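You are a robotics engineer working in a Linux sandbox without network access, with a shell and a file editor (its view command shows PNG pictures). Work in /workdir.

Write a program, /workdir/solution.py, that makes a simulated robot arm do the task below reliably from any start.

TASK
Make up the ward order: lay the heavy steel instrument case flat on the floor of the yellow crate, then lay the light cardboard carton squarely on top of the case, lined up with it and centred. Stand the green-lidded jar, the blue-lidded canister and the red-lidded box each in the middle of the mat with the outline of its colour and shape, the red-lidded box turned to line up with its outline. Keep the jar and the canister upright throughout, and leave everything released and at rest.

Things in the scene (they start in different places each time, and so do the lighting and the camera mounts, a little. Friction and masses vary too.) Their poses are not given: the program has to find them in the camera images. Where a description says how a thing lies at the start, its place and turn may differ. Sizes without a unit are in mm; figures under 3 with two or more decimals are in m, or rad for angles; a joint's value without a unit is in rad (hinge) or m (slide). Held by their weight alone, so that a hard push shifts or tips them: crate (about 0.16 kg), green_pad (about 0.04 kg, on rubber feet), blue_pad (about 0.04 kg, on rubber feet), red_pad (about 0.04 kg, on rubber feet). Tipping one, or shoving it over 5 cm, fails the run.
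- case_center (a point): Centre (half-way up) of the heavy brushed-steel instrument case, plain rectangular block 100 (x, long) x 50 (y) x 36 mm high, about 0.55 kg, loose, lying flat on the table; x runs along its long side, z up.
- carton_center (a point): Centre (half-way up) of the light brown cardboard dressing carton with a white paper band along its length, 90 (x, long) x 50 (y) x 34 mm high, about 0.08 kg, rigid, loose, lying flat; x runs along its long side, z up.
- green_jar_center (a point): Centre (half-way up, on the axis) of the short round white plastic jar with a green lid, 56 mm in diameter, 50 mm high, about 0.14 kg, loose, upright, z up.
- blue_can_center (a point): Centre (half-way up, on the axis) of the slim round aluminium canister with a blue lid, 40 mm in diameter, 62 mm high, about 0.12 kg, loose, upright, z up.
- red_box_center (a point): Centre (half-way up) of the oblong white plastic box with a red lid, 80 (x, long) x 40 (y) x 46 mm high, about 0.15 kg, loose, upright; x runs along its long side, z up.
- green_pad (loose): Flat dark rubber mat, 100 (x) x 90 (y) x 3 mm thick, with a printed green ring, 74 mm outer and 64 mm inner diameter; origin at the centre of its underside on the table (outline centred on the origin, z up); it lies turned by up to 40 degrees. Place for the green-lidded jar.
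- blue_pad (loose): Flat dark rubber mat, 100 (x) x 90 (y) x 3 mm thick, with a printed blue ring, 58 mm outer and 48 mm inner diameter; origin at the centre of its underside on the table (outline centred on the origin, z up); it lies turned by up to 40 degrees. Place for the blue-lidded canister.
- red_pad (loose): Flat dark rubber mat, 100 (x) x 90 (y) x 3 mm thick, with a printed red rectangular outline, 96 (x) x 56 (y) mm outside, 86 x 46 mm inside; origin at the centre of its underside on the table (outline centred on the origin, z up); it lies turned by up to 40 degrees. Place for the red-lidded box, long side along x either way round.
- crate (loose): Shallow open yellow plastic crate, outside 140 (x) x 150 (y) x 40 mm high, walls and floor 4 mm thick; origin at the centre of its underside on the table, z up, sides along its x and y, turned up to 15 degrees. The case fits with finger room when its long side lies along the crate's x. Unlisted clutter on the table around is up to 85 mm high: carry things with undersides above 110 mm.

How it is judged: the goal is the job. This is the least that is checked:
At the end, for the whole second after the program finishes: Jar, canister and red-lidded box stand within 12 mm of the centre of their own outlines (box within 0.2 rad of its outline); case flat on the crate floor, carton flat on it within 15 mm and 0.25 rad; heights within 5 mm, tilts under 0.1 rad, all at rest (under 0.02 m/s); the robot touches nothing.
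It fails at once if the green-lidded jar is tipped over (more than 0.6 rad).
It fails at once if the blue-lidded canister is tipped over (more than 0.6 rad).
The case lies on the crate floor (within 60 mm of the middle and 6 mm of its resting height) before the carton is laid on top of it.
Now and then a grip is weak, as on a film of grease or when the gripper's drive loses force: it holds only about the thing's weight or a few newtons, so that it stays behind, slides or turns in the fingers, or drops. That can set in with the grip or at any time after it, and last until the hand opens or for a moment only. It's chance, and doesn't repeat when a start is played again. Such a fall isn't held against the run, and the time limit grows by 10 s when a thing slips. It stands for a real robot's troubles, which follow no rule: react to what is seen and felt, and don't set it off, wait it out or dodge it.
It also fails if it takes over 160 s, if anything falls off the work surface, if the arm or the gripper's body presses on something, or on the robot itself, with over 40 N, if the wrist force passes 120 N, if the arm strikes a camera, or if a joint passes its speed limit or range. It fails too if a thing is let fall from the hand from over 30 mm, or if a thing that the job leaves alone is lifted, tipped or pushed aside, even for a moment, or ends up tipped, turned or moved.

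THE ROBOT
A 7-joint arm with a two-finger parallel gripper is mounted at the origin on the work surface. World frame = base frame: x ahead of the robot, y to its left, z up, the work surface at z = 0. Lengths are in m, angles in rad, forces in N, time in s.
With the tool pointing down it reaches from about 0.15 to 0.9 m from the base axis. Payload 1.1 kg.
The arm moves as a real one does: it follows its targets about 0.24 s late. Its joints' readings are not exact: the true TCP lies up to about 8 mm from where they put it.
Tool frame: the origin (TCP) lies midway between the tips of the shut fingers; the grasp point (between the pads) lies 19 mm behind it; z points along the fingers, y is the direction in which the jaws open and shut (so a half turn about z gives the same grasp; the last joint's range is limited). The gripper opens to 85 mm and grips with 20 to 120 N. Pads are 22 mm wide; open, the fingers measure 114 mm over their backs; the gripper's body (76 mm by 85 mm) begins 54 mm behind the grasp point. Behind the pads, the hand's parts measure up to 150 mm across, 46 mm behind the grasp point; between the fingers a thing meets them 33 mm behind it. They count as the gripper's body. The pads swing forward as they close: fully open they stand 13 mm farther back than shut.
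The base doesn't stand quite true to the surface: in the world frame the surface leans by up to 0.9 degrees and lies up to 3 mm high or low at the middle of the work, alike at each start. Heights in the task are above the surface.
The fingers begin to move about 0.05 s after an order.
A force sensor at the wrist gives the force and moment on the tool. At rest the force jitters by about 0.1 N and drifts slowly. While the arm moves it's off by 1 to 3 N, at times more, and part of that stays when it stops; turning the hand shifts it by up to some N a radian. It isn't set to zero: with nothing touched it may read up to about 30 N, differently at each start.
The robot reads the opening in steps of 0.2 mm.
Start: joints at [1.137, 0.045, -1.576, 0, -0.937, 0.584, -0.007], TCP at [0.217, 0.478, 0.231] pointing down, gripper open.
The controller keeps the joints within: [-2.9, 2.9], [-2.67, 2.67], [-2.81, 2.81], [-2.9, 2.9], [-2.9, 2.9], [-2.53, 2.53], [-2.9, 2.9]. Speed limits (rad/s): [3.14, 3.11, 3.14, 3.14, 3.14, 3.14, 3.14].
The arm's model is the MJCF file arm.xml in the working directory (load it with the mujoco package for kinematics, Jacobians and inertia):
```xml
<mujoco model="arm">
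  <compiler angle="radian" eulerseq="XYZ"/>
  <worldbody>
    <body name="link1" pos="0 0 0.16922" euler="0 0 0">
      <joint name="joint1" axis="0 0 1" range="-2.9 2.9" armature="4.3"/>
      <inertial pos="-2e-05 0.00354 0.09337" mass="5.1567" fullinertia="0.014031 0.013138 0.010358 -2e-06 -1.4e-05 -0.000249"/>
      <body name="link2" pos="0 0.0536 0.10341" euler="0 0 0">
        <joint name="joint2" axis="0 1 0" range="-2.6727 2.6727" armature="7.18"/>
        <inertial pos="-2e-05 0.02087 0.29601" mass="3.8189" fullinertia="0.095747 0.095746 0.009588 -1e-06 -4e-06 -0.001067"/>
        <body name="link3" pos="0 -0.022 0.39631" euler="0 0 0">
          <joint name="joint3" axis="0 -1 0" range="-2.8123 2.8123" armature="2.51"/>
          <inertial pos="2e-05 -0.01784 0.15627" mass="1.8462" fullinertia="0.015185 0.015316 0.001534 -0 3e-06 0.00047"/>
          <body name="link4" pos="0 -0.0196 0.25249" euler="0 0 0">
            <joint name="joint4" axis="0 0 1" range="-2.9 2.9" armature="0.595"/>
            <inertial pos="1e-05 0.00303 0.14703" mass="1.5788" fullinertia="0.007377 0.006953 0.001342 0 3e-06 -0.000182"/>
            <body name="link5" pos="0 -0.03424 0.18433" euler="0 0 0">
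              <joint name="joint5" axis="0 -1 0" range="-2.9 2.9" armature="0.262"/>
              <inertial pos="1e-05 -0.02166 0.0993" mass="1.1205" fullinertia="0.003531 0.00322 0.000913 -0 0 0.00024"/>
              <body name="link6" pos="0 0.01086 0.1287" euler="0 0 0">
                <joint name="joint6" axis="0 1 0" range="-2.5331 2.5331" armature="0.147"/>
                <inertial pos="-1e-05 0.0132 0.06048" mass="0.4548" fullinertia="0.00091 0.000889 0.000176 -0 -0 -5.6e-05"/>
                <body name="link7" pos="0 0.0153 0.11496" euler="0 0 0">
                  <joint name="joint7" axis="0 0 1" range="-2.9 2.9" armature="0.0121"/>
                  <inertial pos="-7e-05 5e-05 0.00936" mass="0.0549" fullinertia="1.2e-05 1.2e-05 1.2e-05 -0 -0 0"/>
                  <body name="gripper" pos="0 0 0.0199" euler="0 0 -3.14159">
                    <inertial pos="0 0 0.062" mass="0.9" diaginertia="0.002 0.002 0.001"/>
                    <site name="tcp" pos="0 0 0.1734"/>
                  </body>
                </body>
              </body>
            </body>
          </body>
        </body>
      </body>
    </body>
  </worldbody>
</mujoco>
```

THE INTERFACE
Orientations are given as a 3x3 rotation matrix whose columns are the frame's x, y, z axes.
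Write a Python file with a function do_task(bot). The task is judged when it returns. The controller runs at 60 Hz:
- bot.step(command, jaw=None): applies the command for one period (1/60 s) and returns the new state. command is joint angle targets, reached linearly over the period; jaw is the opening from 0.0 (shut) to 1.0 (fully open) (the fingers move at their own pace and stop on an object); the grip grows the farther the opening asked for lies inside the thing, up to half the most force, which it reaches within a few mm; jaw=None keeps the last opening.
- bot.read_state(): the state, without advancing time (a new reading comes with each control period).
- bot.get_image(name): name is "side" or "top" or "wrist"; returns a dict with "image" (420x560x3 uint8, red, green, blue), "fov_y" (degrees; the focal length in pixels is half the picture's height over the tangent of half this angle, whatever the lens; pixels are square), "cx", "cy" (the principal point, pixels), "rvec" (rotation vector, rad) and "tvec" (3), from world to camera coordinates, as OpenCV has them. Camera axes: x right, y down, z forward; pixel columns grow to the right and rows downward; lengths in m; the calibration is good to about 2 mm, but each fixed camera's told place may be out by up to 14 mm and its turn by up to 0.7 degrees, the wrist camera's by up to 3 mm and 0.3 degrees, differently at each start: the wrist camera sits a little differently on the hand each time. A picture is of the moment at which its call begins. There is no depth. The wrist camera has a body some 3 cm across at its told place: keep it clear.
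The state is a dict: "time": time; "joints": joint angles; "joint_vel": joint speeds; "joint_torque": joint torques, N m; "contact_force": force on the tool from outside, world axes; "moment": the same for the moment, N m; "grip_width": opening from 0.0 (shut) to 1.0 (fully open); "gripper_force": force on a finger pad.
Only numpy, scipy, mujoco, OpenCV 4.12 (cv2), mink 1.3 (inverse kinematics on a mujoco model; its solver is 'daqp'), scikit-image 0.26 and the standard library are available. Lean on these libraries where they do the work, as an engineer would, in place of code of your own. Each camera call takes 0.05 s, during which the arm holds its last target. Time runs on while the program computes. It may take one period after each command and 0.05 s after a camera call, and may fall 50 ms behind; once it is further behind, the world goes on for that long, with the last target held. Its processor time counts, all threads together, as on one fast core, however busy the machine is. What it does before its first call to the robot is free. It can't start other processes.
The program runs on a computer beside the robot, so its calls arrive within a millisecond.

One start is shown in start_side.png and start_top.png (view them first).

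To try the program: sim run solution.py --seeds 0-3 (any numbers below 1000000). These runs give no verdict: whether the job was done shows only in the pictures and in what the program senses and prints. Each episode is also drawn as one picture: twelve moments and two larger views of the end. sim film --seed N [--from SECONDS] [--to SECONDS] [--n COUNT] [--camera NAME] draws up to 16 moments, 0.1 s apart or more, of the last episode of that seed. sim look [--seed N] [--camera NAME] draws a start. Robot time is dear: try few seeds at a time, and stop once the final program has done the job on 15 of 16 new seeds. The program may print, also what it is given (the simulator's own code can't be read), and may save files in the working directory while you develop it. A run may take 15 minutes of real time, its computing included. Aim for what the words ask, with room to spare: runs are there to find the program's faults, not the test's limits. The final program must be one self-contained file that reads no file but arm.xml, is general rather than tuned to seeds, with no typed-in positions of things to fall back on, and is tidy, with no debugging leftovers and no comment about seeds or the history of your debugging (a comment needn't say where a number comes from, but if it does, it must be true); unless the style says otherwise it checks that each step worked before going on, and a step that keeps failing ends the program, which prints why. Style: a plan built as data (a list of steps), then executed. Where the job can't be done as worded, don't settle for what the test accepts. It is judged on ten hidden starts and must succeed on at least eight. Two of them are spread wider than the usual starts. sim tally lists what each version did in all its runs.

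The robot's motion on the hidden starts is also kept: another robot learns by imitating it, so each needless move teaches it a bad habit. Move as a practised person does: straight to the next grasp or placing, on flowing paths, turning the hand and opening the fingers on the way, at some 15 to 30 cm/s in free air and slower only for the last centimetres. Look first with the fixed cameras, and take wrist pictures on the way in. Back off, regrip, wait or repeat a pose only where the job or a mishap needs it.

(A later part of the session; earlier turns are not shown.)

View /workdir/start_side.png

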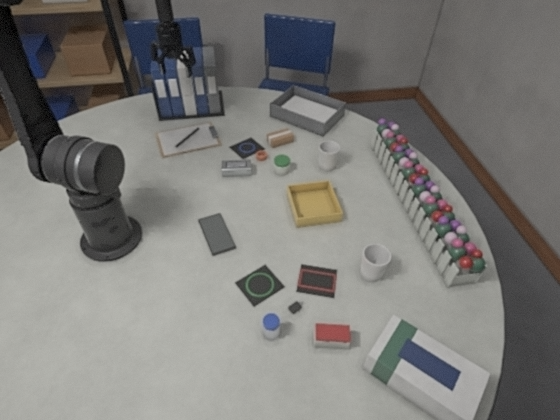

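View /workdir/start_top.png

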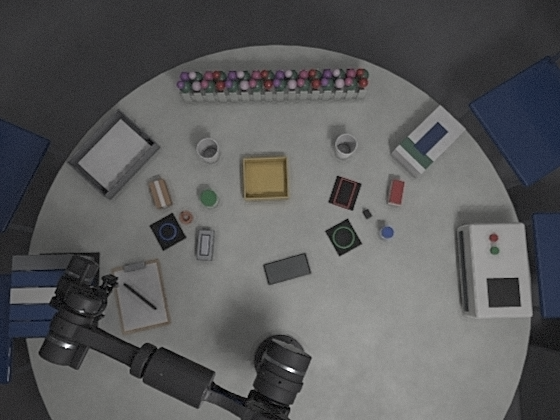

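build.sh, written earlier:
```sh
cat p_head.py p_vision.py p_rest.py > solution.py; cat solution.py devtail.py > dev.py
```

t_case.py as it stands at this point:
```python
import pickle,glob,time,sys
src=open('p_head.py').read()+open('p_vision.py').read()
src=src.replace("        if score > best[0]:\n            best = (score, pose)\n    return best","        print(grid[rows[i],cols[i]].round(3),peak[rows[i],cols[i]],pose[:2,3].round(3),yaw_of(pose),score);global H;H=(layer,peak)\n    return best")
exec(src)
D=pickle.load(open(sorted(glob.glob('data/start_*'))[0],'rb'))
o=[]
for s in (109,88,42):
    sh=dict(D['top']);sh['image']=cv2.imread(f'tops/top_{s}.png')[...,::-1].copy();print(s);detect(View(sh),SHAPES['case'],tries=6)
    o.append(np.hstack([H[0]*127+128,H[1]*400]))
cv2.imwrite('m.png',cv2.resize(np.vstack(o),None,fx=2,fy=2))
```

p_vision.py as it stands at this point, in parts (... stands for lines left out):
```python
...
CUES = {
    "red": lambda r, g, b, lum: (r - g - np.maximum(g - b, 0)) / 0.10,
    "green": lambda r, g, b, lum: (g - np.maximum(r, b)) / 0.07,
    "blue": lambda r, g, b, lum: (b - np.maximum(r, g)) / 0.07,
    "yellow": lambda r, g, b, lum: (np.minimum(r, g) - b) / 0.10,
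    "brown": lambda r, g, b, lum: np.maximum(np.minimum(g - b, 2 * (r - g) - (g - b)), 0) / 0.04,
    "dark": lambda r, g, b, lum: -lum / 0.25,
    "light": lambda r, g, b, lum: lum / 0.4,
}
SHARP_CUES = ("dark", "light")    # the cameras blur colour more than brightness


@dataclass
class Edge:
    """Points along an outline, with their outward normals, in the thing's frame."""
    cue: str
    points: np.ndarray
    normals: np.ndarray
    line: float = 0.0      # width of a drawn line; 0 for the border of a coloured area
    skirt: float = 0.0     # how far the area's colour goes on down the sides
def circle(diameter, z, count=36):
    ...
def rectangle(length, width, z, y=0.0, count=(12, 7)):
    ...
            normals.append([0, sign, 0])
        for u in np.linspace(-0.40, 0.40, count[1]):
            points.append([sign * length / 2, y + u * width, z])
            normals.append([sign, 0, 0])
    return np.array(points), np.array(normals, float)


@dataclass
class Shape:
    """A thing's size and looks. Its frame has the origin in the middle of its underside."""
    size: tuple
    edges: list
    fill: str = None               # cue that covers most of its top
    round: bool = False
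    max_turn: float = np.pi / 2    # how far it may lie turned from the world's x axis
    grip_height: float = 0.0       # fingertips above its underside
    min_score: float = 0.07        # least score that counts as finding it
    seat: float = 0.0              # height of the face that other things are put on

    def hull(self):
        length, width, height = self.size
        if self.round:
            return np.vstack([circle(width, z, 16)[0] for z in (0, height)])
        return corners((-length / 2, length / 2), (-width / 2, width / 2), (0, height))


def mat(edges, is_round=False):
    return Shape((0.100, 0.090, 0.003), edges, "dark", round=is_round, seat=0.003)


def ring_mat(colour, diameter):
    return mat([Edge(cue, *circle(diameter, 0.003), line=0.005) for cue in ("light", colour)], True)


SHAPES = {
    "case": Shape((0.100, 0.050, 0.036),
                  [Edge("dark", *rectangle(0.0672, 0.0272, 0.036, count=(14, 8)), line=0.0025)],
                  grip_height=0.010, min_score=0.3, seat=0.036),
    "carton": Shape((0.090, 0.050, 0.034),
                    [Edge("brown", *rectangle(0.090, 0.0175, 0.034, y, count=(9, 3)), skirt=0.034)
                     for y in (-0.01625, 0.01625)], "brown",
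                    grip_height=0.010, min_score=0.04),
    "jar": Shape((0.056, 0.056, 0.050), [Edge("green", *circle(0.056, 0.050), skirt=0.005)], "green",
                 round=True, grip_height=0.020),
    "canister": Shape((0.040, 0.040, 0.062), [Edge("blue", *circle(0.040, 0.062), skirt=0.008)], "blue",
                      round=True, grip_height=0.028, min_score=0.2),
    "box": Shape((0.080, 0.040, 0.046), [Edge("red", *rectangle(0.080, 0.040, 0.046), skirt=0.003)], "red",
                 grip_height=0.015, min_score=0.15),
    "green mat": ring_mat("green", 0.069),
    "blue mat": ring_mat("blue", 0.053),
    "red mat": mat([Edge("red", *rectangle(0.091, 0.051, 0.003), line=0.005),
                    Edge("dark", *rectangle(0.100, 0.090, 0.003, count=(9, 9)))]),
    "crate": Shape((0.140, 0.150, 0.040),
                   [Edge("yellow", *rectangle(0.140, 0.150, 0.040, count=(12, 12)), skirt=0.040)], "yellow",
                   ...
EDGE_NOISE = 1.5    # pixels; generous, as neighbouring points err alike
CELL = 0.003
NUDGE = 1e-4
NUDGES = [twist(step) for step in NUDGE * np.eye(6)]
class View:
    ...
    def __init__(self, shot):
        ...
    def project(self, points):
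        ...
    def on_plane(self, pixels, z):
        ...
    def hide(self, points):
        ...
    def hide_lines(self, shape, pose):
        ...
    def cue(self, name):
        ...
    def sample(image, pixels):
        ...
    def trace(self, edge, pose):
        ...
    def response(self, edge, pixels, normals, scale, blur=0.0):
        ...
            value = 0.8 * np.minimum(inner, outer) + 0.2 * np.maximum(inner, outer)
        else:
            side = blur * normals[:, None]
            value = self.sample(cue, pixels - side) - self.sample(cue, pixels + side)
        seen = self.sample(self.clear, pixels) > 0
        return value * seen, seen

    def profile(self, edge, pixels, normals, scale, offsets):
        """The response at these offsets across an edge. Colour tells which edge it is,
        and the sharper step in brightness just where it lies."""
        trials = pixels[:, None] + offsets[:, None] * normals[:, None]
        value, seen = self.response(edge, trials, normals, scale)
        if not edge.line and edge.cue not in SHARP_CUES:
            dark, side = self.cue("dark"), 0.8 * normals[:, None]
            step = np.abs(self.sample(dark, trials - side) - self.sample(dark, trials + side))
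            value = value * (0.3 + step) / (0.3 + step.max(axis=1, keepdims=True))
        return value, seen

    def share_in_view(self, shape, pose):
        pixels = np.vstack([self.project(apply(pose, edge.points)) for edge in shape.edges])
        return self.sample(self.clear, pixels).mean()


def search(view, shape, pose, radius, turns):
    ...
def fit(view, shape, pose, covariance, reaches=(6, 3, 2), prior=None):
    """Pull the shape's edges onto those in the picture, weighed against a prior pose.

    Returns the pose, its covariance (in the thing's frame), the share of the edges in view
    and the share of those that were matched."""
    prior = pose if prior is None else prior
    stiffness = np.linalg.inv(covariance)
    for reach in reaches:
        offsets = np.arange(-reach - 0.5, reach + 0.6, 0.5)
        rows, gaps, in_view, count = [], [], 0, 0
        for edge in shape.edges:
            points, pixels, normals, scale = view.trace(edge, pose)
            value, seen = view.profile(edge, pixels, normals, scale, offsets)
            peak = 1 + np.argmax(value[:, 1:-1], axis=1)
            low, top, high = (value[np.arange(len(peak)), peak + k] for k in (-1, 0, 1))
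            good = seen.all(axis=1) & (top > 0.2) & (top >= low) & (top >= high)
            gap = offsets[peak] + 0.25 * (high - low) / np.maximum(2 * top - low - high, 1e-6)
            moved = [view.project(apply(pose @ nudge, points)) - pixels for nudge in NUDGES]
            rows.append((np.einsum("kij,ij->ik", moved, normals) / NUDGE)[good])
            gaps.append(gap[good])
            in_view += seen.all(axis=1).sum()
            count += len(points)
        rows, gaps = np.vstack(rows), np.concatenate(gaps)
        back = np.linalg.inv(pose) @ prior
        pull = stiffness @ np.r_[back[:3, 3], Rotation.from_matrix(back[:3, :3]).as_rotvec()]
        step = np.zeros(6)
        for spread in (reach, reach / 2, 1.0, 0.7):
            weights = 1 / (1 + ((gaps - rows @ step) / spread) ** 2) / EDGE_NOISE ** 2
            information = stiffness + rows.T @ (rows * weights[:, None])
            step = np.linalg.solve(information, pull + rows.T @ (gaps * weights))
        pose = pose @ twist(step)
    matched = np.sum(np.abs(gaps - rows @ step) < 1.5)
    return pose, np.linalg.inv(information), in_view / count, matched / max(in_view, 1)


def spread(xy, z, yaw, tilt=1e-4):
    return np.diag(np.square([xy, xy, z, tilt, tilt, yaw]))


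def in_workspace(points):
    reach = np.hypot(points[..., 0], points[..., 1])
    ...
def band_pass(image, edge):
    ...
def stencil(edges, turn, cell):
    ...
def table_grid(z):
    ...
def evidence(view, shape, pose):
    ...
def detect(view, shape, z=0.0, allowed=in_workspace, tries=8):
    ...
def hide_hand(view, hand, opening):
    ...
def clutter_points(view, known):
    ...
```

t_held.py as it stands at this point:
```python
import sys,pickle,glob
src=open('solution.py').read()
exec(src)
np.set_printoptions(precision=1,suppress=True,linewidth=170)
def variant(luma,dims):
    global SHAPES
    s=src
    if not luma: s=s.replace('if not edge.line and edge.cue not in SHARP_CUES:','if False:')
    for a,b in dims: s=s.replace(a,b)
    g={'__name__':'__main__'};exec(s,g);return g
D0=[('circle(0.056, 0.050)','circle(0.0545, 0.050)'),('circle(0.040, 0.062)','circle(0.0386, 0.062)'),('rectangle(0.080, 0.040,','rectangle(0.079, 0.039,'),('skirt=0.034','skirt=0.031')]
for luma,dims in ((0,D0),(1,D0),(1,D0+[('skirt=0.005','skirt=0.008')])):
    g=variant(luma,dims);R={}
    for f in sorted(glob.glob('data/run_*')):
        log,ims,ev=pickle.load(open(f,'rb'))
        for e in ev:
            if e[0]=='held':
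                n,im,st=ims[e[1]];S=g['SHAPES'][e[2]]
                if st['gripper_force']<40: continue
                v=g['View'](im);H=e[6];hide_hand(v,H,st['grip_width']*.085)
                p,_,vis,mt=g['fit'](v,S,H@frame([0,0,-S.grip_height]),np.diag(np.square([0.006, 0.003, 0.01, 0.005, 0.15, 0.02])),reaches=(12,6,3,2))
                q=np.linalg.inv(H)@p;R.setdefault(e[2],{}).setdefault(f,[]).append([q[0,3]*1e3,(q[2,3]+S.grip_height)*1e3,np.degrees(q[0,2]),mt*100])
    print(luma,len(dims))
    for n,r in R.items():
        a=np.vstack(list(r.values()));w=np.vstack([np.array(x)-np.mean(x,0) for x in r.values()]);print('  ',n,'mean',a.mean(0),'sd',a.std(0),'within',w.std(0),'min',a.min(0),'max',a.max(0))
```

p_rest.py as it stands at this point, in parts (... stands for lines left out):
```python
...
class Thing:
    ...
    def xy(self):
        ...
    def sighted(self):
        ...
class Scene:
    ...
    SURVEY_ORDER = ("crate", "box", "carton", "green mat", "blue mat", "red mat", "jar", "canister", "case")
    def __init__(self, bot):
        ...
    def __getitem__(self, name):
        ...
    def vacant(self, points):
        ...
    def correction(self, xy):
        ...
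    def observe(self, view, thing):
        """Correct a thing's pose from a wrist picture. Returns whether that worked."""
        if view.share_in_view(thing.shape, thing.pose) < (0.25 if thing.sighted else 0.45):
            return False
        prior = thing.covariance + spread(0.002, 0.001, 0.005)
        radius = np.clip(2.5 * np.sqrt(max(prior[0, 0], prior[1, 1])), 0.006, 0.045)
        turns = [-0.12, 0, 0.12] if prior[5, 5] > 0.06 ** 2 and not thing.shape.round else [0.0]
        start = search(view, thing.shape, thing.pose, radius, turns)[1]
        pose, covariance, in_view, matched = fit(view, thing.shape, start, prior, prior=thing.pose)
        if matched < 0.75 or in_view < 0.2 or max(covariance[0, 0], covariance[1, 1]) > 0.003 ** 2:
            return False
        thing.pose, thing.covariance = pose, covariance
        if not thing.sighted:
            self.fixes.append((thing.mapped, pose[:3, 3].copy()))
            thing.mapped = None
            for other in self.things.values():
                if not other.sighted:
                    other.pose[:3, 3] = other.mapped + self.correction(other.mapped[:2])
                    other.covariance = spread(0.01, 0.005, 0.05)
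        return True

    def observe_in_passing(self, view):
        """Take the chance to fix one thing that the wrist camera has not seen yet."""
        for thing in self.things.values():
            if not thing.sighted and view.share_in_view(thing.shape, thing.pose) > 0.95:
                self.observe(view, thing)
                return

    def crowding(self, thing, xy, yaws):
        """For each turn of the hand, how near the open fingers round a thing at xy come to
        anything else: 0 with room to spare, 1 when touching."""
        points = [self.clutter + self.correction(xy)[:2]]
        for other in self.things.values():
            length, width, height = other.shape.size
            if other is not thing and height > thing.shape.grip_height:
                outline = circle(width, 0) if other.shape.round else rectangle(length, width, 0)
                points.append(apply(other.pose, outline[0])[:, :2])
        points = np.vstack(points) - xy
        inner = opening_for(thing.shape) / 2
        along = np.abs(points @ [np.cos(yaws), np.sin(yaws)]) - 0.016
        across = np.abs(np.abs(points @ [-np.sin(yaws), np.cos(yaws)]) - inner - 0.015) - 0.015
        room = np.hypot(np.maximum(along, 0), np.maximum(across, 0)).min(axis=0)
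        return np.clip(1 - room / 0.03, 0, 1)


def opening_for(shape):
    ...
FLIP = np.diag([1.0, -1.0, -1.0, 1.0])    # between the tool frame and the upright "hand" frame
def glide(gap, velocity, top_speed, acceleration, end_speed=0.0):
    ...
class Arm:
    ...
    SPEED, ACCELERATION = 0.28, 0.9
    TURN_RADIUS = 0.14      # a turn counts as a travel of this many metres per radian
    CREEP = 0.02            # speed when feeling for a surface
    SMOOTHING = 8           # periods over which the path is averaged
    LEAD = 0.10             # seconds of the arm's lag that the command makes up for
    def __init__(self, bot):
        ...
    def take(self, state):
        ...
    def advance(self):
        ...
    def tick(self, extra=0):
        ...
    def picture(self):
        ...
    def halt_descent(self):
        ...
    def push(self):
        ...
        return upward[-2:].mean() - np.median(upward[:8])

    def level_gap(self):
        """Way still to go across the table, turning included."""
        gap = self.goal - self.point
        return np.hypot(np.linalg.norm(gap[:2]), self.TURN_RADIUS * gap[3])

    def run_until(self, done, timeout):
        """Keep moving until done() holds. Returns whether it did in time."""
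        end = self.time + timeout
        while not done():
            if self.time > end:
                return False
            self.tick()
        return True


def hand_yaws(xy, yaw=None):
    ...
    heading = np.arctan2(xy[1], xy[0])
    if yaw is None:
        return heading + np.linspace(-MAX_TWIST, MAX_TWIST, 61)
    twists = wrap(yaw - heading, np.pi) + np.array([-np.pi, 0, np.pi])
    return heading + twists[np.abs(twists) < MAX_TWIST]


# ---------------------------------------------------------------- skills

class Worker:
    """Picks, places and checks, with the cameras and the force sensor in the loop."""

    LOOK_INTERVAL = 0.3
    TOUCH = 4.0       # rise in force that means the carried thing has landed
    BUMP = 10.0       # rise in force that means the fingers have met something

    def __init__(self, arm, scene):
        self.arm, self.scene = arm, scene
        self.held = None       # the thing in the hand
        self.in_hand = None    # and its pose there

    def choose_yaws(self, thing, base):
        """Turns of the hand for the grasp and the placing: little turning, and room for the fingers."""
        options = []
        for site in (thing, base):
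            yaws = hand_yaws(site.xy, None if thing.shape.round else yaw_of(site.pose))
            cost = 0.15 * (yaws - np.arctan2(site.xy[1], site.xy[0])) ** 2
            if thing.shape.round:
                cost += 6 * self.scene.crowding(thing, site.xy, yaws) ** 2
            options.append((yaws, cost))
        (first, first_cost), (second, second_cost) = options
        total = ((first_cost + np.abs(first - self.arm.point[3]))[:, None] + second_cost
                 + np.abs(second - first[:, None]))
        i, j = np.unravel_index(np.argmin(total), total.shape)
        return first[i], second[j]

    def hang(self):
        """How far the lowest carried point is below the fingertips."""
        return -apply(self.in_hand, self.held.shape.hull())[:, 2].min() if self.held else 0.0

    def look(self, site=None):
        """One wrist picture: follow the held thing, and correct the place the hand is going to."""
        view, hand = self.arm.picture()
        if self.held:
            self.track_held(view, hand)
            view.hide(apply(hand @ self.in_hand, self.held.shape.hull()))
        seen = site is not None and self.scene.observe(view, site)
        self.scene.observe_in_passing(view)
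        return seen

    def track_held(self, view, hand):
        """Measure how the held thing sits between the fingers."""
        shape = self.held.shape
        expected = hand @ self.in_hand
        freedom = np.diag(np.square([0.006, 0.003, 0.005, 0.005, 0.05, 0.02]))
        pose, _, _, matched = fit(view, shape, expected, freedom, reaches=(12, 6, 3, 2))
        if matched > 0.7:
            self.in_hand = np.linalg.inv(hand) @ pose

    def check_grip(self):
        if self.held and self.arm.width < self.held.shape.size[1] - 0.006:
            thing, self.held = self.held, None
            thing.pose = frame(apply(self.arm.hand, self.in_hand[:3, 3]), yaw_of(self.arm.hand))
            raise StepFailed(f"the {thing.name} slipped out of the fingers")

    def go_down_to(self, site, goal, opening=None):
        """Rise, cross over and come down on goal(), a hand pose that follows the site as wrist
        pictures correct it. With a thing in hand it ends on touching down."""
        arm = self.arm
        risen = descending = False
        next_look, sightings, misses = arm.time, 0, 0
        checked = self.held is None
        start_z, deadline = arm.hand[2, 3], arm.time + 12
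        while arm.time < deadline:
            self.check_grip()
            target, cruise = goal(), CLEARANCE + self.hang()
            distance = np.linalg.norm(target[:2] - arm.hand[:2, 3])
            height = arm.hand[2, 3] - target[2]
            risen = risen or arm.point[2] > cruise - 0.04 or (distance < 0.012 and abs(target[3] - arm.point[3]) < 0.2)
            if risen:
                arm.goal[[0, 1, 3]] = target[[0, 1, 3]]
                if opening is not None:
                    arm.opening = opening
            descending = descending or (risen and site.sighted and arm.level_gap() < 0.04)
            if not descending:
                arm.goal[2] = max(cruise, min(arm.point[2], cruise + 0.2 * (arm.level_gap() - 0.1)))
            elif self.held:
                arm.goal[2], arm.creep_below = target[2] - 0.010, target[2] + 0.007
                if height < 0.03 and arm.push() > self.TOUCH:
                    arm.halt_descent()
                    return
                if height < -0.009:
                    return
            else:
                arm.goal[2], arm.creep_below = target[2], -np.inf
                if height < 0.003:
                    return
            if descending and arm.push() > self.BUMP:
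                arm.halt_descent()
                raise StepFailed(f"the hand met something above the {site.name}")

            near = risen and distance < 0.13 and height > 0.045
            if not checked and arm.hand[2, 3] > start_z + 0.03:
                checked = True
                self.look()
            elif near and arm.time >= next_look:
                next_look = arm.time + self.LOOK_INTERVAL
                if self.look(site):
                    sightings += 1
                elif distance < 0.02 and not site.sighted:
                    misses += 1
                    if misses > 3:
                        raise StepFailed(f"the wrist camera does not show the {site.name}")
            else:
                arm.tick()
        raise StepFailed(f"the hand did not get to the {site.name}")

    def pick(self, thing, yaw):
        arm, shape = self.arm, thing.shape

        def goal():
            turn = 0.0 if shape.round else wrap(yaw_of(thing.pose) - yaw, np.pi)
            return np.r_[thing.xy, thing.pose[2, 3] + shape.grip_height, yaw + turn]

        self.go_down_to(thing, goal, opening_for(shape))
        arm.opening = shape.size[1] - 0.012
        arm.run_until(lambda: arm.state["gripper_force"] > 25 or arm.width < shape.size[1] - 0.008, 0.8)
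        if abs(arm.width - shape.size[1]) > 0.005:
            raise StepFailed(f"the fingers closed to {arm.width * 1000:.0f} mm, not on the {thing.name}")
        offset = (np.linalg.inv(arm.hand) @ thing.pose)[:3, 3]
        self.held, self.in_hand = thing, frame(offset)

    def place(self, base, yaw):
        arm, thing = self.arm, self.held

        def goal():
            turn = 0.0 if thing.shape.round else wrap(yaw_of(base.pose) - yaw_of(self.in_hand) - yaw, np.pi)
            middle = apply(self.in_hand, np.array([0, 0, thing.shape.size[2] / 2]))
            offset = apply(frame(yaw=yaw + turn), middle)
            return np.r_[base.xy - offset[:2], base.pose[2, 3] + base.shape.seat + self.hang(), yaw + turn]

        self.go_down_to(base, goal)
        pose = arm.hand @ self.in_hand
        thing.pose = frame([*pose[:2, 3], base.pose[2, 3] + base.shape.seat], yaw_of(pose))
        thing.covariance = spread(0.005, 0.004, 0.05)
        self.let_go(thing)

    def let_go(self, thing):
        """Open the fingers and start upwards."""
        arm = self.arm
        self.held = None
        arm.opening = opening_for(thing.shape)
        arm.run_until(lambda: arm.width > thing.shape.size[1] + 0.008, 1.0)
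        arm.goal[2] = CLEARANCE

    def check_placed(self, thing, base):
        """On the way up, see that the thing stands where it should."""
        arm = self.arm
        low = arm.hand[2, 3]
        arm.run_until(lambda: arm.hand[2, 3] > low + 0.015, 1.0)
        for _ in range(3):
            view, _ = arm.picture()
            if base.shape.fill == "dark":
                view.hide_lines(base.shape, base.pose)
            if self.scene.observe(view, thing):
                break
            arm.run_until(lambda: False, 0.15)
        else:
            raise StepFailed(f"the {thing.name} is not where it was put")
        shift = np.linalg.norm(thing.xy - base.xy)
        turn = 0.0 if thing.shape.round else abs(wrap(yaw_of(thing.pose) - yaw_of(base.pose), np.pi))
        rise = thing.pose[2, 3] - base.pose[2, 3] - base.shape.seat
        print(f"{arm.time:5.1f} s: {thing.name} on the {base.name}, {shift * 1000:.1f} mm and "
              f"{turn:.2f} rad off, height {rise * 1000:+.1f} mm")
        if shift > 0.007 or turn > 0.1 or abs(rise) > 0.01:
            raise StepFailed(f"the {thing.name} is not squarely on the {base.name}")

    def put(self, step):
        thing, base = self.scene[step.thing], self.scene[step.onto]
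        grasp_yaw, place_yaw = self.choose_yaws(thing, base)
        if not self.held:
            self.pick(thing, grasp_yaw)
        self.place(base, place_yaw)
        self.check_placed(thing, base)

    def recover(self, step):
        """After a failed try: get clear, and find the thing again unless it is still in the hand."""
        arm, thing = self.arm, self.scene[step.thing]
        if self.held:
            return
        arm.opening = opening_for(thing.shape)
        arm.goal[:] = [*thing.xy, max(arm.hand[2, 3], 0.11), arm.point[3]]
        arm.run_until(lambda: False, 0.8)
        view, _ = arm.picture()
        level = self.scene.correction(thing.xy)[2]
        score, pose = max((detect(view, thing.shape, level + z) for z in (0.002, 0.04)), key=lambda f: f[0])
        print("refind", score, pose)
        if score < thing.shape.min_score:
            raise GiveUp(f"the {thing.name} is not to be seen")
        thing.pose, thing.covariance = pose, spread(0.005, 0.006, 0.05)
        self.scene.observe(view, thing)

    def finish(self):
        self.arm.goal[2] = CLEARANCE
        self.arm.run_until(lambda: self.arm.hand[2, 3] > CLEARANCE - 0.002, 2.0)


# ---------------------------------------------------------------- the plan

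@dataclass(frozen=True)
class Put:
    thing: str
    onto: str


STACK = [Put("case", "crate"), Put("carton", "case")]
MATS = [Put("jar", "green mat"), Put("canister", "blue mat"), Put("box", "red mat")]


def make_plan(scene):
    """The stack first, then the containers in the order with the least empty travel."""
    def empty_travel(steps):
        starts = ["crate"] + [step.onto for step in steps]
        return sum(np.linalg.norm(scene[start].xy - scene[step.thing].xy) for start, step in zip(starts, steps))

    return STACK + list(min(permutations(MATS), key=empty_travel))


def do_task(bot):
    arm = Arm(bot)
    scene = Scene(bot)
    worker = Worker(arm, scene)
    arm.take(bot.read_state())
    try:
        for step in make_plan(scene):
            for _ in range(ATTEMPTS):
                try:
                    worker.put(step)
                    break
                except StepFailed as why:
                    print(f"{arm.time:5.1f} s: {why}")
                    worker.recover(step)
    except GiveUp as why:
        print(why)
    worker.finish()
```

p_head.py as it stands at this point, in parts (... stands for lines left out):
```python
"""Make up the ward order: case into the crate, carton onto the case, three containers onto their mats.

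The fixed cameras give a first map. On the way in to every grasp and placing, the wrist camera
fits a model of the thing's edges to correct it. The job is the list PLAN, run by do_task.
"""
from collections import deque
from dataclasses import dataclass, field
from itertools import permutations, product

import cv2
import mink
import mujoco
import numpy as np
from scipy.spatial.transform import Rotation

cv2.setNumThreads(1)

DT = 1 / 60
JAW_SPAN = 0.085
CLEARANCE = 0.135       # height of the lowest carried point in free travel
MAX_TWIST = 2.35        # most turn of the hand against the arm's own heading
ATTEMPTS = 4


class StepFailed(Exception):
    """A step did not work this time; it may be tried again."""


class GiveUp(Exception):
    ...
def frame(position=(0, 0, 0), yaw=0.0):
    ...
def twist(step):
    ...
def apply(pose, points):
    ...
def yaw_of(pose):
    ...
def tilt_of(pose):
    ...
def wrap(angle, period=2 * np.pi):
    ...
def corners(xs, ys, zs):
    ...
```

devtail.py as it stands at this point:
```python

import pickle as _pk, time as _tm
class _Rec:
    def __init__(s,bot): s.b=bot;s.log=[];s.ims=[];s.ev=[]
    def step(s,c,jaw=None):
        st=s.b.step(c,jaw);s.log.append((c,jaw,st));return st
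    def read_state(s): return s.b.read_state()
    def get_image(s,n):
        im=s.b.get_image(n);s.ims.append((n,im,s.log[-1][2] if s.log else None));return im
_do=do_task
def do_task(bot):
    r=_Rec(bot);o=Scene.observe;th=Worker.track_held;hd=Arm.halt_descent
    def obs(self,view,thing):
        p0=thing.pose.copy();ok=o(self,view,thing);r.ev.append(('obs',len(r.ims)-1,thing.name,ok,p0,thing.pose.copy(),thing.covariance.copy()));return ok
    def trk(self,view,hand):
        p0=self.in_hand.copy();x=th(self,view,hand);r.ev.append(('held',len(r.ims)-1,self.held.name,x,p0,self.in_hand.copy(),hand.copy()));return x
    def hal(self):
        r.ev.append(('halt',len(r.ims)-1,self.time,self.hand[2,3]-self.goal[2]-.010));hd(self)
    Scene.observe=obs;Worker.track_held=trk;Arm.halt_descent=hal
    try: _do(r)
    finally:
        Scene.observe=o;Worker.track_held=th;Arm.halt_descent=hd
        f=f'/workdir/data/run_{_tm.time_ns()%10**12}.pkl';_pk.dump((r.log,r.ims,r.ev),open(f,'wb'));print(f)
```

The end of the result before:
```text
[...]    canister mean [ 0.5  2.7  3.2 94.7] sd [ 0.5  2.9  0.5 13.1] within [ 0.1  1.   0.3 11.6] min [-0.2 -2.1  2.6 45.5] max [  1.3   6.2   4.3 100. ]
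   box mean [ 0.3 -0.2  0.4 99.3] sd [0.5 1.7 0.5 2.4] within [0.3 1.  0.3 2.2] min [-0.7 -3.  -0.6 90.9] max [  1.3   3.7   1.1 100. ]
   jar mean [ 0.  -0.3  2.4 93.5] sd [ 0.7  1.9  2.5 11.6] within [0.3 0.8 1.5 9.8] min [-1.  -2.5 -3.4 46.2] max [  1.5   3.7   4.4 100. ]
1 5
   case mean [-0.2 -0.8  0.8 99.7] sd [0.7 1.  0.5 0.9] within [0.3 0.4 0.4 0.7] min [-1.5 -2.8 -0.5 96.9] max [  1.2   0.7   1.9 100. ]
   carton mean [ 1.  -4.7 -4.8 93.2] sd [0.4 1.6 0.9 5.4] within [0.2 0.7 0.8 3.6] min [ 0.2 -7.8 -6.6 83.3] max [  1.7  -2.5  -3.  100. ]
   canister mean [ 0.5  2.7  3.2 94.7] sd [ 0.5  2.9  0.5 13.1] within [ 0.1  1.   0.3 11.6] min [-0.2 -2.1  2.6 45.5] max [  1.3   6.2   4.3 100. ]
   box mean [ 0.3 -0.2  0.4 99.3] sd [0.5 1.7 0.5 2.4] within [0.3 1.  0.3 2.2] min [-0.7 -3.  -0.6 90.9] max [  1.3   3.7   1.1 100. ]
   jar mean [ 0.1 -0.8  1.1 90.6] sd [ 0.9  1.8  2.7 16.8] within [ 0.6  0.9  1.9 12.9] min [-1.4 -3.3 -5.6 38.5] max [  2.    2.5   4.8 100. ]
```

```bash
cd /workdir; python - <<'E'
s=open('p_vision.py').read()
i=s.index('    def profile(');j=s.index('    def share_in_view(');s=s[:i]+s[j:]
s=s.replace('''            value, seen = view.profile(edge, pixels, normals, scale, offsets)
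''','''            trials = pixels[:, None] + offsets[:, None] * normals[:, None]
            value, seen = view.response(edge, trials, normals, scale)
''')
s=s.replace('circle(0.056, 0.050)','circle(0.0545, 0.050)').replace('circle(0.040, 0.062)','circle(0.0386, 0.062)').replace('rectangle(0.080, 0.040,','rectangle(0.079, 0.039,').replace('rectangle(0.140, 0.150, 0.040, count=(12, 12)), skirt=0.040','rectangle(0.1384, 0.1484, 0.040, count=(12, 12)), skirt=0.036')
s=s.replace('''SHAPES = {''','''# The lids and the crate show a little smaller in the pictures than they are.
SHAPES = {''')
s=s.replace('''    matched = np.sum(np.abs(gaps - rows @ step) < 1.5)
''','''    matched = np.sum(np.abs(gaps - rows @ step) < max(1.5, 0.001 * scale.mean()))
''')
s=s.replace('''    def hull(self):''','''    @property
    def lined(self):
        """Whether it has a drawn line, whose size in a picture gives a good range."""
        return self.edges[0].line > 0

    def hull(self):''')
s=s.replace('''def spread(''','''def upright_at(view, shape, pose, z):
    """The upright pose at height z whose top is on the same line of sight as this one's."""
    top = view.project(apply(pose, np.array([[0, 0, shape.size[2]]])))
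    return frame([*view.on_plane(top, z + shape.size[2])[0, :2], z], yaw_of(pose))


def spread(''')
s=s.replace('for spread in (reach, reach / 2, 1.0, 0.7):','for tolerance in (reach, reach / 2, 1.0, 0.7):').replace('/ spread) ** 2','/ tolerance) ** 2')
open('p_vision.py','w').write(s)

s=open('p_rest.py').read()
i=s.index('@dataclass\nclass Thing');j=s.index('    def crowding(')
s=s[:i]+'''@dataclass(eq=False)
class Thing:
    name: str
    shape: Shape
    pose: np.ndarray
    covariance: np.ndarray = field(default_factory=lambda: spread(0.02, 0.007, 0.05))
    lift: float = 0.0            # height of its underside above the table
    sighted: bool = False        # whether the wrist camera has seen it where it is now
    mapped: np.ndarray = None    # where a fixed camera put it, until the wrist camera has seen it

    @property
    def middle(self):
        return apply(self.pose, np.array([0, 0, self.shape.size[2] / 2]))

    @property
    def xy(self):
        return self.middle[:2]

    def doubt(self, distance, turn):
        self.sighted, self.covariance = False, spread(distance, 0.004, turn)


def nearby_mean(samples, xy):
    """Mean of the values in (place, value) samples, the nearest places counting most."""
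    places, values = (np.array(column) for column in zip(*samples))
    return np.average(values, axis=0, weights=1 / (0.1 ** 2 + np.sum((places - xy) ** 2, axis=1)))


class Scene:
    """Where things are: first from the fixed cameras, then corrected by the wrist camera."""

    SURVEY_ORDER = ("crate", "box", "carton", "green mat", "blue mat", "red mat", "jar", "canister", "case")

    def __init__(self, bot):
        self.things = {}
        self.shifts = []    # (place, what the wrist camera added to the fixed camera's xy)
        self.levels = {}    # name: (place, height of the table there)
        top, side = View(bot.get_image("top")), View(bot.get_image("side"))
        for name in self.SURVEY_ORDER:
            for view in (top, side):
                score, pose = detect(view, SHAPES[name], allowed=self.vacant)
                if score > SHAPES[name].min_score:
                    break
            else:
                raise GiveUp(f"the fixed cameras do not show the {name}")
            self.things[name] = Thing(name, SHAPES[name], pose, mapped=pose[:2, 3].copy())
        self.clutter = clutter_points(top, [(thing.shape, thing.pose) for thing in self])

    def __getitem__(self, name):
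        return self.things[name]

    def __iter__(self):
        return iter(self.things.values())

    def vacant(self, points):
        free = in_workspace(points)
        for thing in self:
            free &= np.linalg.norm(points[..., :2] - thing.xy, axis=-1) > 0.5 * thing.shape.size[1] + 0.012
        return free

    def shift(self, xy):
        """What to add to a place from a fixed camera."""
        return nearby_mean(self.shifts, xy) if self.shifts else np.zeros(2)

    def level(self, xy):
        """Height of the table, as the arm's readings have it."""
        return nearby_mean(self.levels.values(), xy) if self.levels else 0.0

    def observe(self, view, thing):
        """Correct a thing's pose from a wrist picture. Returns whether that worked."""
        shape = thing.shape
        if view.share_in_view(shape, thing.pose) < (0.25 if thing.sighted else 0.4):
            return False
        prior = thing.covariance + spread(0.003, 0.001 if shape.lined else 0.003, 0.005)
        radius = min(2.5 * np.sqrt(max(prior[0, 0], prior[1, 1])), 0.045)
        turns = [-0.15, 0, 0.15] if prior[5, 5] > 0.08 ** 2 and not shape.round else [0.0]
        start = search(view, shape, thing.pose, radius, turns)[1]
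        pose, covariance, in_view, matched = fit(view, shape, start, prior, prior=thing.pose)
        if matched < 0.75 or in_view < 0.2 or max(covariance[0, 0], covariance[1, 1]) > 0.003 ** 2:
            return False
        if tilt_of(pose) < FLAT:
            if not shape.lined:
                pose = upright_at(view, shape, pose, self.level(thing.xy) + thing.lift)
            elif thing.lift < 0.01:
                self.levels[thing.name, thing.lift] = (thing.xy, pose[2, 3] - thing.lift)
        thing.pose, thing.covariance, thing.sighted = pose, covariance, True
        if thing.mapped is not None:
            self.shifts.append((thing.mapped, thing.xy - thing.mapped))
            thing.mapped = None
            for other in self:
                if other.mapped is not None:
                    other.pose[:3, 3] = [*(other.mapped + self.shift(other.mapped)), self.level(other.mapped)]
                    other.covariance = spread(0.01, 0.004, 0.05)
        return True

    def observe_in_passing(self, view, site):
        """Take the chance to fix one more thing that the wrist camera has yet to see."""
        for thing in self:
            if thing is not site and not thing.sighted and view.share_in_view(thing.shape, thing.pose) > 0.95:
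                self.observe(view, thing)
                return

    def rediscover(self, view, thing):
        """Look for a thing all over a wrist picture: on the table, aslant or on top of something."""
        shape, level = thing.shape, self.level(thing.xy)
        best = (0.0, None)
        for lift in (0.0, 0.02, 0.04):
            score, start = detect(view, shape, level + lift, tries=3)
            if score < 0.4 * shape.min_score:
                continue
            pose, _, in_view, matched = fit(view, shape, start, spread(0.01, 0.02, 0.2, tilt=0.2),
                                            reaches=(10, 8, 6, 4, 3, 2))
            if in_view > 0.6 and matched > max(best[0], 0.7):
                best = (matched, pose)
            if best[0] > 0.9:
                break
        if best[1] is None:
            return False
        pose = best[1]
        lift = pose[2, 3] - level
        thing.lift = lift if lift > 0.012 else 0.0
        if thing.lift == 0.0 or tilt_of(pose) < FLAT:
            pose = upright_at(view, shape, pose, level + thing.lift)
        thing.pose, thing.covariance = pose, spread(0.002, 0.004, 0.02)
        thing.sighted, thing.mapped = True, None
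        return True

'''+s[j:]
s=s.replace('self.clutter + self.correction(xy)[:2]','self.clutter + self.shift(xy)').replace('for other in self.things.values():','for other in self:')
s=s.replace('''    def run_until(''','''    def settled(self):
        """Whether the hand has come to its goal."""
        return np.linalg.norm(self.hand[:3, 3] - self.goal[:3]) < 0.01 and self.level_gap() < 0.002

    def run_until(''')
i=s.index('# ---------------------------------------------------------------- skills')
s=s[:i]+'''# ---------------------------------------------------------------- skills

@dataclass
class Grip:
    """A thing in the hand."""
    thing: Thing
    taken: np.ndarray        # its pose in the hand when the fingers closed
    pose: np.ndarray         # and now
    origin: np.ndarray       # where the hand was then: x, y, z, yaw
    slipped: bool = False    # whether it has been felt or seen to give way

    def hang(self):
        """How far its lowest point is below the fingertips."""
        return -apply(self.pose, self.thing.shape.hull())[:, 2].min()


class Worker:
    """Picks, places and checks, with the cameras and the force sensors in the loop."""

    LOOK_INTERVAL = 0.3
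    FIRM = 45.0     # least pad force of a sound grip
    TOUCH = 3.5     # rise in wrist force that means the carried thing has landed
    BUMP = 10.0     # rise in wrist force that means the hand has met something

    def __init__(self, arm, scene):
        self.arm, self.scene = arm, scene
        self.grip = None

    def choose_yaws(self, thing, base):
        """Turns of the hand for the grasp and the placing: little turning, and room for the fingers."""
        options = []
        for site in (thing, base):
            yaws = hand_yaws(site.xy, None if thing.shape.round else yaw_of(site.pose))
            cost = 0.15 * (yaws - np.arctan2(site.xy[1], site.xy[0])) ** 2
            if thing.shape.round:
                cost += 6 * self.scene.crowding(thing, site.xy, yaws) ** 2
            options.append((yaws, cost))
        (first, first_cost), (second, second_cost) = options
        if self.grip:
            first, first_cost = self.arm.point[3:], np.zeros(1)
        total = ((first_cost + 1.1 * np.abs(first - self.arm.point[3]))[:, None] + second_cost
                 + np.abs(second - first[:, None]))
        i, j = np.unravel_index(np.argmin(total), total.shape)
        return first[i], second[j]

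    # -- watching and feeling

    def look(self, site=None):
        """One wrist picture: follow the held thing, and correct the place the hand is going to."""
        view, hand = self.arm.picture()
        if self.grip:
            self.track_held(view, hand)
            view.hide(apply(hand @ self.grip.pose, self.grip.thing.shape.hull()))
        if site:
            self.scene.observe(view, site)
        self.scene.observe_in_passing(view, site)

    def track_held(self, view, hand):
        """Measure how the held thing sits between the fingers."""
        grip, shape = self.grip, self.grip.thing.shape
        freedom = np.diag(np.square([0.006, 0.003, 0.008, 0.005, 0.15, 0.02]))
        starts = [grip.pose]
        if grip.slipped:
            starts += [frame([0, 0, -slide]) @ grip.taken @ twist(np.array([0, 0, 0, 0, pitch, 0]))
                       for slide in (0.008, 0.018) for pitch in (0, -0.25, 0.25)]
        for start in starts:
            pose, _, _, matched = fit(view, shape, hand @ start, freedom, reaches=(14, 7, 3, 2))
            if matched > 0.75:
                break
        else:
            return
        seen = np.linalg.inv(hand) @ pose
        if abs(seen[2, 3] - grip.taken[2, 3]) > 0.008 or tilt_of(seen) > FLAT:
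            grip.slipped = True
        if not grip.slipped:    # then the grasp tells the height better than the picture does
            seen = np.linalg.inv(hand) @ upright_at(view, shape, pose, hand[2, 3] + grip.taken[2, 3])
        grip.pose = seen

    def feel_grip(self):
        """Note a weakening grip; raise if the thing is gone."""
        arm, grip = self.arm, self.grip
        if arm.state["gripper_force"] < self.FIRM:
            grip.slipped = True
        if arm.width < grip.thing.shape.size[1] - 0.007:
            thing, self.grip = grip.thing, None
            fall = max(arm.hand[2, 3] - grip.origin[2] - 0.04, 0)
            landing = arm.hand[:2, 3] + arm.velocity[:2] * 0.5 * np.sqrt(2 * fall / 9.81)
            thing.pose = frame([*landing, self.scene.level(landing) + thing.lift], yaw_of(arm.hand))
            thing.doubt(0.015, 0.1)
            for other in self.scene:
                if fall and other.sighted and np.linalg.norm(other.xy - landing) < 0.12:
                    other.doubt(0.008, 0.1)
            raise StepFailed(f"the {thing.name} slipped out of the fingers")

    def landed(self, z):
        """Steer down to where the held thing should touch at hand height z. Returns whether it has."""
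        arm = self.arm
        height, margin = arm.hand[2, 3] - z, 0.012 if self.grip.slipped else 0.006
        arm.goal[2], arm.creep_below = z - 0.010, z + margin
        if height < -0.009 or (height < 0.03 and arm.push() > self.TOUCH):
            arm.halt_descent()
            return True
        return False

    # -- moving

    def route(self, target):
        """The travel height for the way to a target, and over what length its corners are rounded."""
        arm = self.arm
        way = np.linalg.norm(target[:2] - arm.hand[:2, 3]) + 0.05 * abs(target[3] - arm.point[3])
        if way > 0.03:
            return CLEARANCE + (self.grip.hang() if self.grip else 0.0), 0.04
        if self.grip:
            return target[2] + 0.025, 0.004
        return target[2] + (0.05 if way > 0.008 else 0.0), 0.004

    def go_down_to(self, site, goal, opening=None):
        """Rise, cross over and come down on goal(), a hand pose that follows the site as wrist
        pictures correct it. With a thing in hand it ends on touching down."""
        arm = self.arm
        cruise, rounding = self.route(goal())
        risen = descending = False
        last_look, misses, deadline = arm.time - self.LOOK_INTERVAL, 0, arm.time + 15
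        while arm.time < deadline:
            if self.grip:
                self.feel_grip()
                if self.grip.slipped and not risen and self.grip.origin[2] < cruise - 0.05:
                    self.set_back()
            target = goal()
            if misses and not site.sighted:    # stand back, for the site is hidden or not where it was thought
                target[:2] -= 0.06 * np.array([np.cos(target[3]), np.sin(target[3])])
            distance = np.linalg.norm(target[:2] - arm.hand[:2, 3])
            height = arm.hand[2, 3] - target[2]

            risen = risen or arm.point[2] > cruise - rounding
            if risen:
                arm.goal[[0, 1, 3]] = target[[0, 1, 3]]
                arm.opening = opening or arm.opening
            descending = descending or (risen and site.sighted and arm.level_gap() < rounding)
            if not descending:
                arm.goal[2] = max(cruise, min(arm.point[2], cruise + 0.2 * (arm.level_gap() - 0.1)))
                arm.creep_below = -np.inf
            elif self.grip:
                if self.landed(target[2]):
                    return
            else:
                arm.goal[2], arm.creep_below = target[2], -np.inf
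                if height < 0.003 and distance < 0.003:
                    return
            if descending and arm.push() > self.BUMP:
                arm.halt_descent()
                raise StepFailed(f"the hand met something above the {site.name}")

            interval = self.LOOK_INTERVAL * (1 if distance < 0.13 else 2)
            if height > 0.045 and arm.time > last_look + interval:
                last_look = arm.time
                self.look(site if distance < 0.2 else None)
                misses += not site.sighted and arm.settled()
                if misses > 3:
                    raise StepFailed(f"the wrist camera does not show the {site.name}")
            else:
                arm.tick()
        raise StepFailed(f"the hand did not get to the {site.name}")

    def pick(self, thing, yaw):
        arm, shape = self.arm, thing.shape

        def goal():
            turn = 0.0 if shape.round else wrap(yaw_of(thing.pose) - yaw, np.pi)
            return np.r_[thing.xy, thing.middle[2] - shape.size[2] / 2 + shape.grip_height, yaw + turn]

        self.go_down_to(thing, goal, opening_for(shape))
        arm.opening = shape.size[1] - 0.012
        arm.run_until(lambda: arm.state["gripper_force"] > self.FIRM + 5, 0.6)
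        if abs(arm.width - shape.size[1]) > 0.005:
            thing.doubt(0.01, 0.1)
            raise StepFailed(f"the fingers closed to {arm.width * 1000:.0f} mm, not on the {thing.name}")
        seen = np.linalg.inv(arm.hand) @ thing.pose
        heading = 0.0 if shape.round else np.pi * np.round(yaw_of(seen) / np.pi)
        pitch = np.arcsin(seen[0, 2]) if tilt_of(thing.pose) > FLAT else 0.0
        pose = frame(seen[:3, 3]) @ twist(np.array([0, 0, 0, 0, pitch, 0])) @ frame(yaw=heading)
        self.grip = Grip(thing, pose, pose, np.r_[arm.hand[:3, 3], arm.point[3]])

    def set_back(self):
        """The grip gave way at the lift: put the thing down where it was, to take it afresh."""
        arm, grip = self.arm, self.grip
        arm.halt_descent()
        arm.goal[:], arm.creep_below = grip.origin, grip.origin[2] + 0.02
        arm.run_until(lambda: False, 0.2)
        arm.run_until(lambda: arm.hand[2, 3] < grip.origin[2] + 0.002 or arm.push() > self.BUMP, 2.5)
        arm.halt_descent()
        self.let_go()
        grip.thing.doubt(0.004, 0.05)
        raise StepFailed(f"the grip on the {grip.thing.name} gave way")

    def place(self, base, yaw):
        arm, grip = self.arm, self.grip
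        thing = grip.thing

        def goal():
            turn = 0.0 if thing.shape.round else wrap(yaw_of(base.pose) - yaw_of(grip.pose) - yaw, np.pi)
            middle = apply(frame(yaw=yaw + turn) @ grip.pose, np.array([0, 0, thing.shape.size[2] / 2]))
            return np.r_[base.xy - middle[:2], base.pose[2, 3] + base.shape.seat + grip.hang(), yaw + turn]

        self.go_down_to(base, goal)
        thing.pose = arm.hand @ grip.pose
        thing.pose = frame([*thing.xy, base.pose[2, 3] + base.shape.seat], yaw_of(thing.pose))
        thing.lift = base.lift + base.shape.seat
        thing.doubt(0.004, 0.05)
        self.let_go()

    def let_go(self):
        arm, shape = self.arm, self.grip.thing.shape
        self.grip = None
        arm.opening = opening_for(shape)
        arm.run_until(lambda: arm.width > shape.size[1] + 0.008, 1.0)

    # -- checking

    def sight(self, thing, base):
        """Take a wrist picture of a thing that may be standing on its base."""
        view, _ = self.arm.picture()
        if base.shape.fill == "dark":    # the mat's outline has the colour of the lid
            view.hide_lines(base.shape, base.pose)
        return self.scene.observe(view, thing)

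    def is_done(self, step):
        """Whether the step's thing has been seen to stand as it should."""
        thing, base = self.scene[step.thing], self.scene[step.onto]
        turn = 0.0 if thing.shape.round else abs(wrap(yaw_of(thing.pose) - yaw_of(base.pose), np.pi))
        return (thing.sighted and tilt_of(thing.pose) < FLAT and turn < step.max_turn
                and np.linalg.norm(thing.xy - base.xy) < step.max_shift
                and abs(thing.pose[2, 3] - base.pose[2, 3] - base.shape.seat) < 0.012)

    def put(self, step):
        arm, thing, base = self.arm, self.scene[step.thing], self.scene[step.onto]
        grasp_yaw, place_yaw = self.choose_yaws(thing, base)
        if not self.grip:
            self.pick(thing, grasp_yaw)
        self.place(base, place_yaw)
        low, arm.goal[2] = arm.hand[2, 3], CLEARANCE
        for rise in (0.015, 0.045, 0.07):
            arm.run_until(lambda: arm.hand[2, 3] > low + rise, 0.8)
            if self.sight(thing, base):
                break
        if not self.is_done(step):
            raise StepFailed(f"the {thing.name} is not squarely on the {base.name}")

    def hover(self, xy, z):
        """Go up to height z, then over to xy."""
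        arm = self.arm
        arm.goal[2], arm.creep_below = z, -np.inf
        arm.run_until(lambda: arm.point[2] > min(z, CLEARANCE) - 0.03, 2.0)
        heading = np.arctan2(xy[1], xy[0])
        arm.goal[[0, 1, 3]] = [*xy, np.clip(arm.point[3], heading - MAX_TWIST, heading + MAX_TWIST)]
        arm.run_until(arm.settled, 6.0)

    def find_again(self, thing, base):
        """Find a thing that has been lost from sight: right under the hand, anywhere in the
        wrist camera's view, or else with the fixed cameras."""
        arm = self.arm
        arm.opening = max(arm.opening, opening_for(thing.shape))
        if arm.hand[2, 3] < 0.09 and np.linalg.norm(arm.hand[:2, 3] - thing.xy) < 0.02:
            arm.goal[:] = arm.point
            if self.sight(thing, base):
                return
        self.hover(thing.xy, CLEARANCE + 0.02)
        if self.scene.rediscover(arm.picture()[0], thing):
            return
        heading = np.arctan2(thing.xy[1], thing.xy[0])
        aside = heading - np.copysign(0.7, heading)
        self.hover(0.4 * np.array([np.cos(aside), np.sin(aside)]), 0.2)
        for camera in ("top", "side"):
            score, pose = detect(View(arm.bot.get_image(camera)), thing.shape)
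            if score > thing.shape.min_score:
                self.hover(pose[:2, 3] + self.scene.shift(pose[:2, 3]), CLEARANCE + 0.02)
                if self.scene.rediscover(arm.picture()[0], thing):
                    return
        raise GiveUp(f"the {thing.name} is nowhere to be seen the right way up")

    def recover(self, step):
        """Take stock after a failed try."""
        thing, base = self.scene[step.thing], self.scene[step.onto]
        if self.grip:
            if not base.sighted:
                self.find_again(base, base)
        elif not thing.sighted:
            self.find_again(thing, base)

    def withdraw(self):
        arm = self.arm
        arm.goal[2] = max(CLEARANCE, arm.point[2])
        arm.run_until(lambda: arm.hand[2, 3] > arm.goal[2] - 0.002, 2.0)


# ---------------------------------------------------------------- the plan

@dataclass(frozen=True)
class Put:
    """Put a thing on the middle of another, lined up with it, to within these limits."""
    thing: str
    onto: str
    max_shift: float = 0.008
    max_turn: float = 0.1


STACK = [Put("case", "crate", max_shift=0.045, max_turn=np.pi), Put("carton", "case")]
MATS = [Put("jar", "green mat"), Put("canister", "blue mat"), Put("box", "red mat")]


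def make_plan(scene):
    """The stack first, then the containers in the order with the least empty travel."""
    def empty_travel(steps):
        starts = ["crate"] + [step.onto for step in steps]
        return sum(np.linalg.norm(scene[start].xy - scene[step.thing].xy) for start, step in zip(starts, steps))

    return STACK + list(min(permutations(MATS), key=empty_travel))


def carry_out(worker, step):
    for _ in range(ATTEMPTS):
        try:
            worker.put(step)
        except StepFailed as why:
            print(f"{worker.arm.time:5.1f} s: {why}")
            worker.recover(step)
        if not worker.grip and worker.is_done(step):
            gap = np.linalg.norm(worker.scene[step.thing].xy - worker.scene[step.onto].xy)
            print(f"{worker.arm.time:5.1f} s: the {step.thing} is on the {step.onto}, {gap * 1000:.1f} mm off centre")
            return
    raise GiveUp(f"could not put the {step.thing} on the {step.onto} in {ATTEMPTS} tries")


def execute(worker, plan):
    """Carry out the steps, then see again to any that a falling thing may have undone."""
    for step in plan:
        carry_out(worker, step)
    covered = {step.onto for step in plan}
    for step in plan:
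        if step.thing not in covered and not worker.is_done(step):
            worker.recover(step)
            if not worker.is_done(step):
                carry_out(worker, step)


def do_task(bot):
    arm = Arm(bot)
    try:
        scene = Scene(bot)
        arm.take(bot.read_state())
        execute(Worker(arm, scene), make_plan(scene))
    except GiveUp as why:
        print(f"Stopped: {why}.")
    arm.goal[2] = max(CLEARANCE, arm.point[2])
    arm.run_until(lambda: arm.hand[2, 3] > arm.goal[2] - 0.002, 2.0)
'''
i=s.index('\n    def withdraw(');j=s.index('\n\n# ---------------------------------------------------------------- the plan');s=s[:i]+s[j:]
open('p_rest.py','w').write(s)
h=open('p_head.py').read()
h=h.replace('ATTEMPTS = 4','FLAT = 0.15             # a measured tilt below this counts as none\nATTEMPTS = 5').replace('The job is the list PLAN, run by do_task.','The job is a list of Put steps, built by make_plan\nand run by execute.')
open('p_head.py','w').write(h)
d=open('devtail.py').read()
d=d.replace("p0=self.in_hand.copy();x=th(self,view,hand);r.ev.append(('held',len(r.ims)-1,self.held.name,x,p0,self.in_hand.copy(),hand.copy()))","p0=self.grip.pose;x=th(self,view,hand);r.ev.append(('held',len(r.ims)-1,self.grip.thing.name,(self.grip.pose is not p0) and ('slip' if self.grip.slipped else True),p0,self.grip.pose.copy(),hand.copy()))")
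d=d.replace("    try: _do(r)\n","    try: _do(r);r.get_image('top');r.get_image('side')\n")
d=d.replace("    Scene.observe=obs;","""    rd=Scene.rediscover
    def red(self,view,thing):
        p0=thing.pose.copy();ok=rd(self,view,thing);print('   rediscover',thing.name,ok,thing.pose[:3,3].round(3),round(tilt_of(thing.pose),2));r.ev.append(('obs',len(r.ims)-1,thing.name,ok,p0,thing.pose.copy(),thing.covariance.copy()));return ok
    Scene.rediscover=red;Scene.observe=obs;""").replace("        Scene.observe=o;","        Scene.rediscover=rd;Scene.observe=o;").replace("open(f,'wb'));print(f)","open(f,'wb'));print(f,'touch',[round(float(e[3])*1e3,1) for e in r.ev if e[0]=='halt'])")
open('devtail.py','w').write(d)
E
sh build.sh; sim run dev.py --seeds 5-10
```

```text
seed 5: ran (40.48 s, 0.83 s of it while the program computed)
  peaks (forces smoothed over 0.04 s; joint_speed as a share of its limit): {'wrist_N': 28.58, 'joint_speed': 0.53}
  printed:
      9.4 s: the case is on the crate, 2.3 mm off centre
     12.8 s: the grip on the carton gave way
     16.8 s: the carton is on the case, 2.9 mm off centre
     19.8 s: the grip on the canister gave way
     23.3 s: the canister is on the blue mat, 2.6 mm off centre
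     30.7 s: the box is on the red mat, 0.7 mm off centre
     38.5 s: the jar is on the green mat, 2.3 mm off centre
    /workdir/data/run_664596511858.pkl touch [1.0, -153.6, -8.1, -3.0, -152.7, -8.1, 0.9, 2.3, 1.0]
seed 6: ran (5.72 s, 0.81 s of it while the program computed)
  peaks (forces smoothed over 0.04 s; joint_speed as a share of its limit): {'wrist_N': 70.94, 'joint_speed': 0.16}
  printed:
      3.4 s: the hand met something above the case
      3.4 s: the hand met something above the case
      3.4 s: the hand met something above the case
      3.4 s: the hand met something above the case
      3.4 s: the hand met something above the case
    Stopped: could not put the case on the crate in 5 tries.
    /workdir/data/run_607226069963.pkl touch [12.4, 12.4, 12.4, 12.4, 12.4]
seed 7: ran (38.08 s, 0.77 s of it while the program computed)
  peaks (forces smoothed over 0.04 s; joint_speed as a share of its limit): {'wrist_N': 28.76, 'joint_speed': 0.25}
  printed:
      8.6 s: the case is on the crate, 1.8 mm off centre
     12.4 s: the grip on the carton gave way
     16.9 s: the carton is on the case, 1.5 mm off centre
     23.1 s: the jar is on the green mat, 0.7 mm off centre
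     28.4 s: the box is on the red mat, 0.9 mm off centre
     36.1 s: the canister is on the blue mat, 1.4 mm off centre
    /workdir/data/run_653188352868.pkl touch [3.6, -150.2, -8.2, -2.1, 0.5, 2.1, -2.8]
seed 8: ran (37.78 s, 0.78 s of it while the program computed)
  peaks (forces smoothed over 0.04 s; joint_speed as a share of its limit): {'wrist_N': 31.88, 'joint_speed': 0.5}
  printed:
      8.4 s: the case is on the crate, 1.7 mm off centre
     12.3 s: the grip on the carton gave way
     16.8 s: the carton is on the case, 2.5 mm off centre
     19.9 s: the grip on the jar gave way
     23.9 s: the jar is on the green mat, 1.6 mm off centre
     30.5 s: the canister is on the blue mat, 3.8 mm off centre
     35.8 s: the box is on the red mat, 0.6 mm off centre
    /workdir/data/run_683568724658.pkl touch [0.5, -152.0, -8.1, -3.6, -150.1, -8.1, -0.6, 3.2, 2.4]
seed 9: ran (36.29 s, 0.74 s of it while the program computed)
  peaks (forces smoothed over 0.04 s; joint_speed as a share of its limit): {'wrist_N': 29.46, 'joint_speed': 0.57}
  printed:
      8.9 s: the case is on the crate, 2.8 mm off centre
     16.0 s: the carton is on the case, 0.9 mm off centre
     21.5 s: the canister is on the blue mat, 1.2 mm off centre
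     27.2 s: the box is on the red mat, 0.9 mm off centre
     34.3 s: the jar is on the green mat, 3.3 mm off centre
    /workdir/data/run_675686435500.pkl touch [-0.5, -2.1, 0.6, 0.8, -2.4]
seed 10: ran (35.23 s, 0.78 s of it while the program computed)
  peaks (forces smoothed over 0.04 s; joint_speed as a share of its limit): {'wrist_N': 29.32, 'joint_speed': 0.21}
  printed:
      6.8 s: the case is on the crate, 1.0 mm off centre
     13.5 s: the carton is on the case, 0.6 mm off centre
     20.3 s: the canister is on the blue mat, 1.3 mm off centre
     27.3 s: the box is on the red mat, 1.4 mm off centre
     33.2 s: the jar is on the green mat, 3.4 mm off centre
    /workdir/data/run_699273880421.pkl touch [1.0, -1.4, -0.8, 1.9, -3.0]
seed 5 drawn, picture: /workdir/pics/film_15_5.png
seed 6 drawn, picture: /workdir/pics/film_15_6.png
seed 7 drawn, picture: /workdir/pics/film_15_7.png
seed 8 drawn, picture: /workdir/pics/film_15_8.png
seed 9 drawn, picture: /workdir/pics/film_15_9.png
seed 10 drawn, picture: /workdir/pics/film_15_10.png
6 run
```

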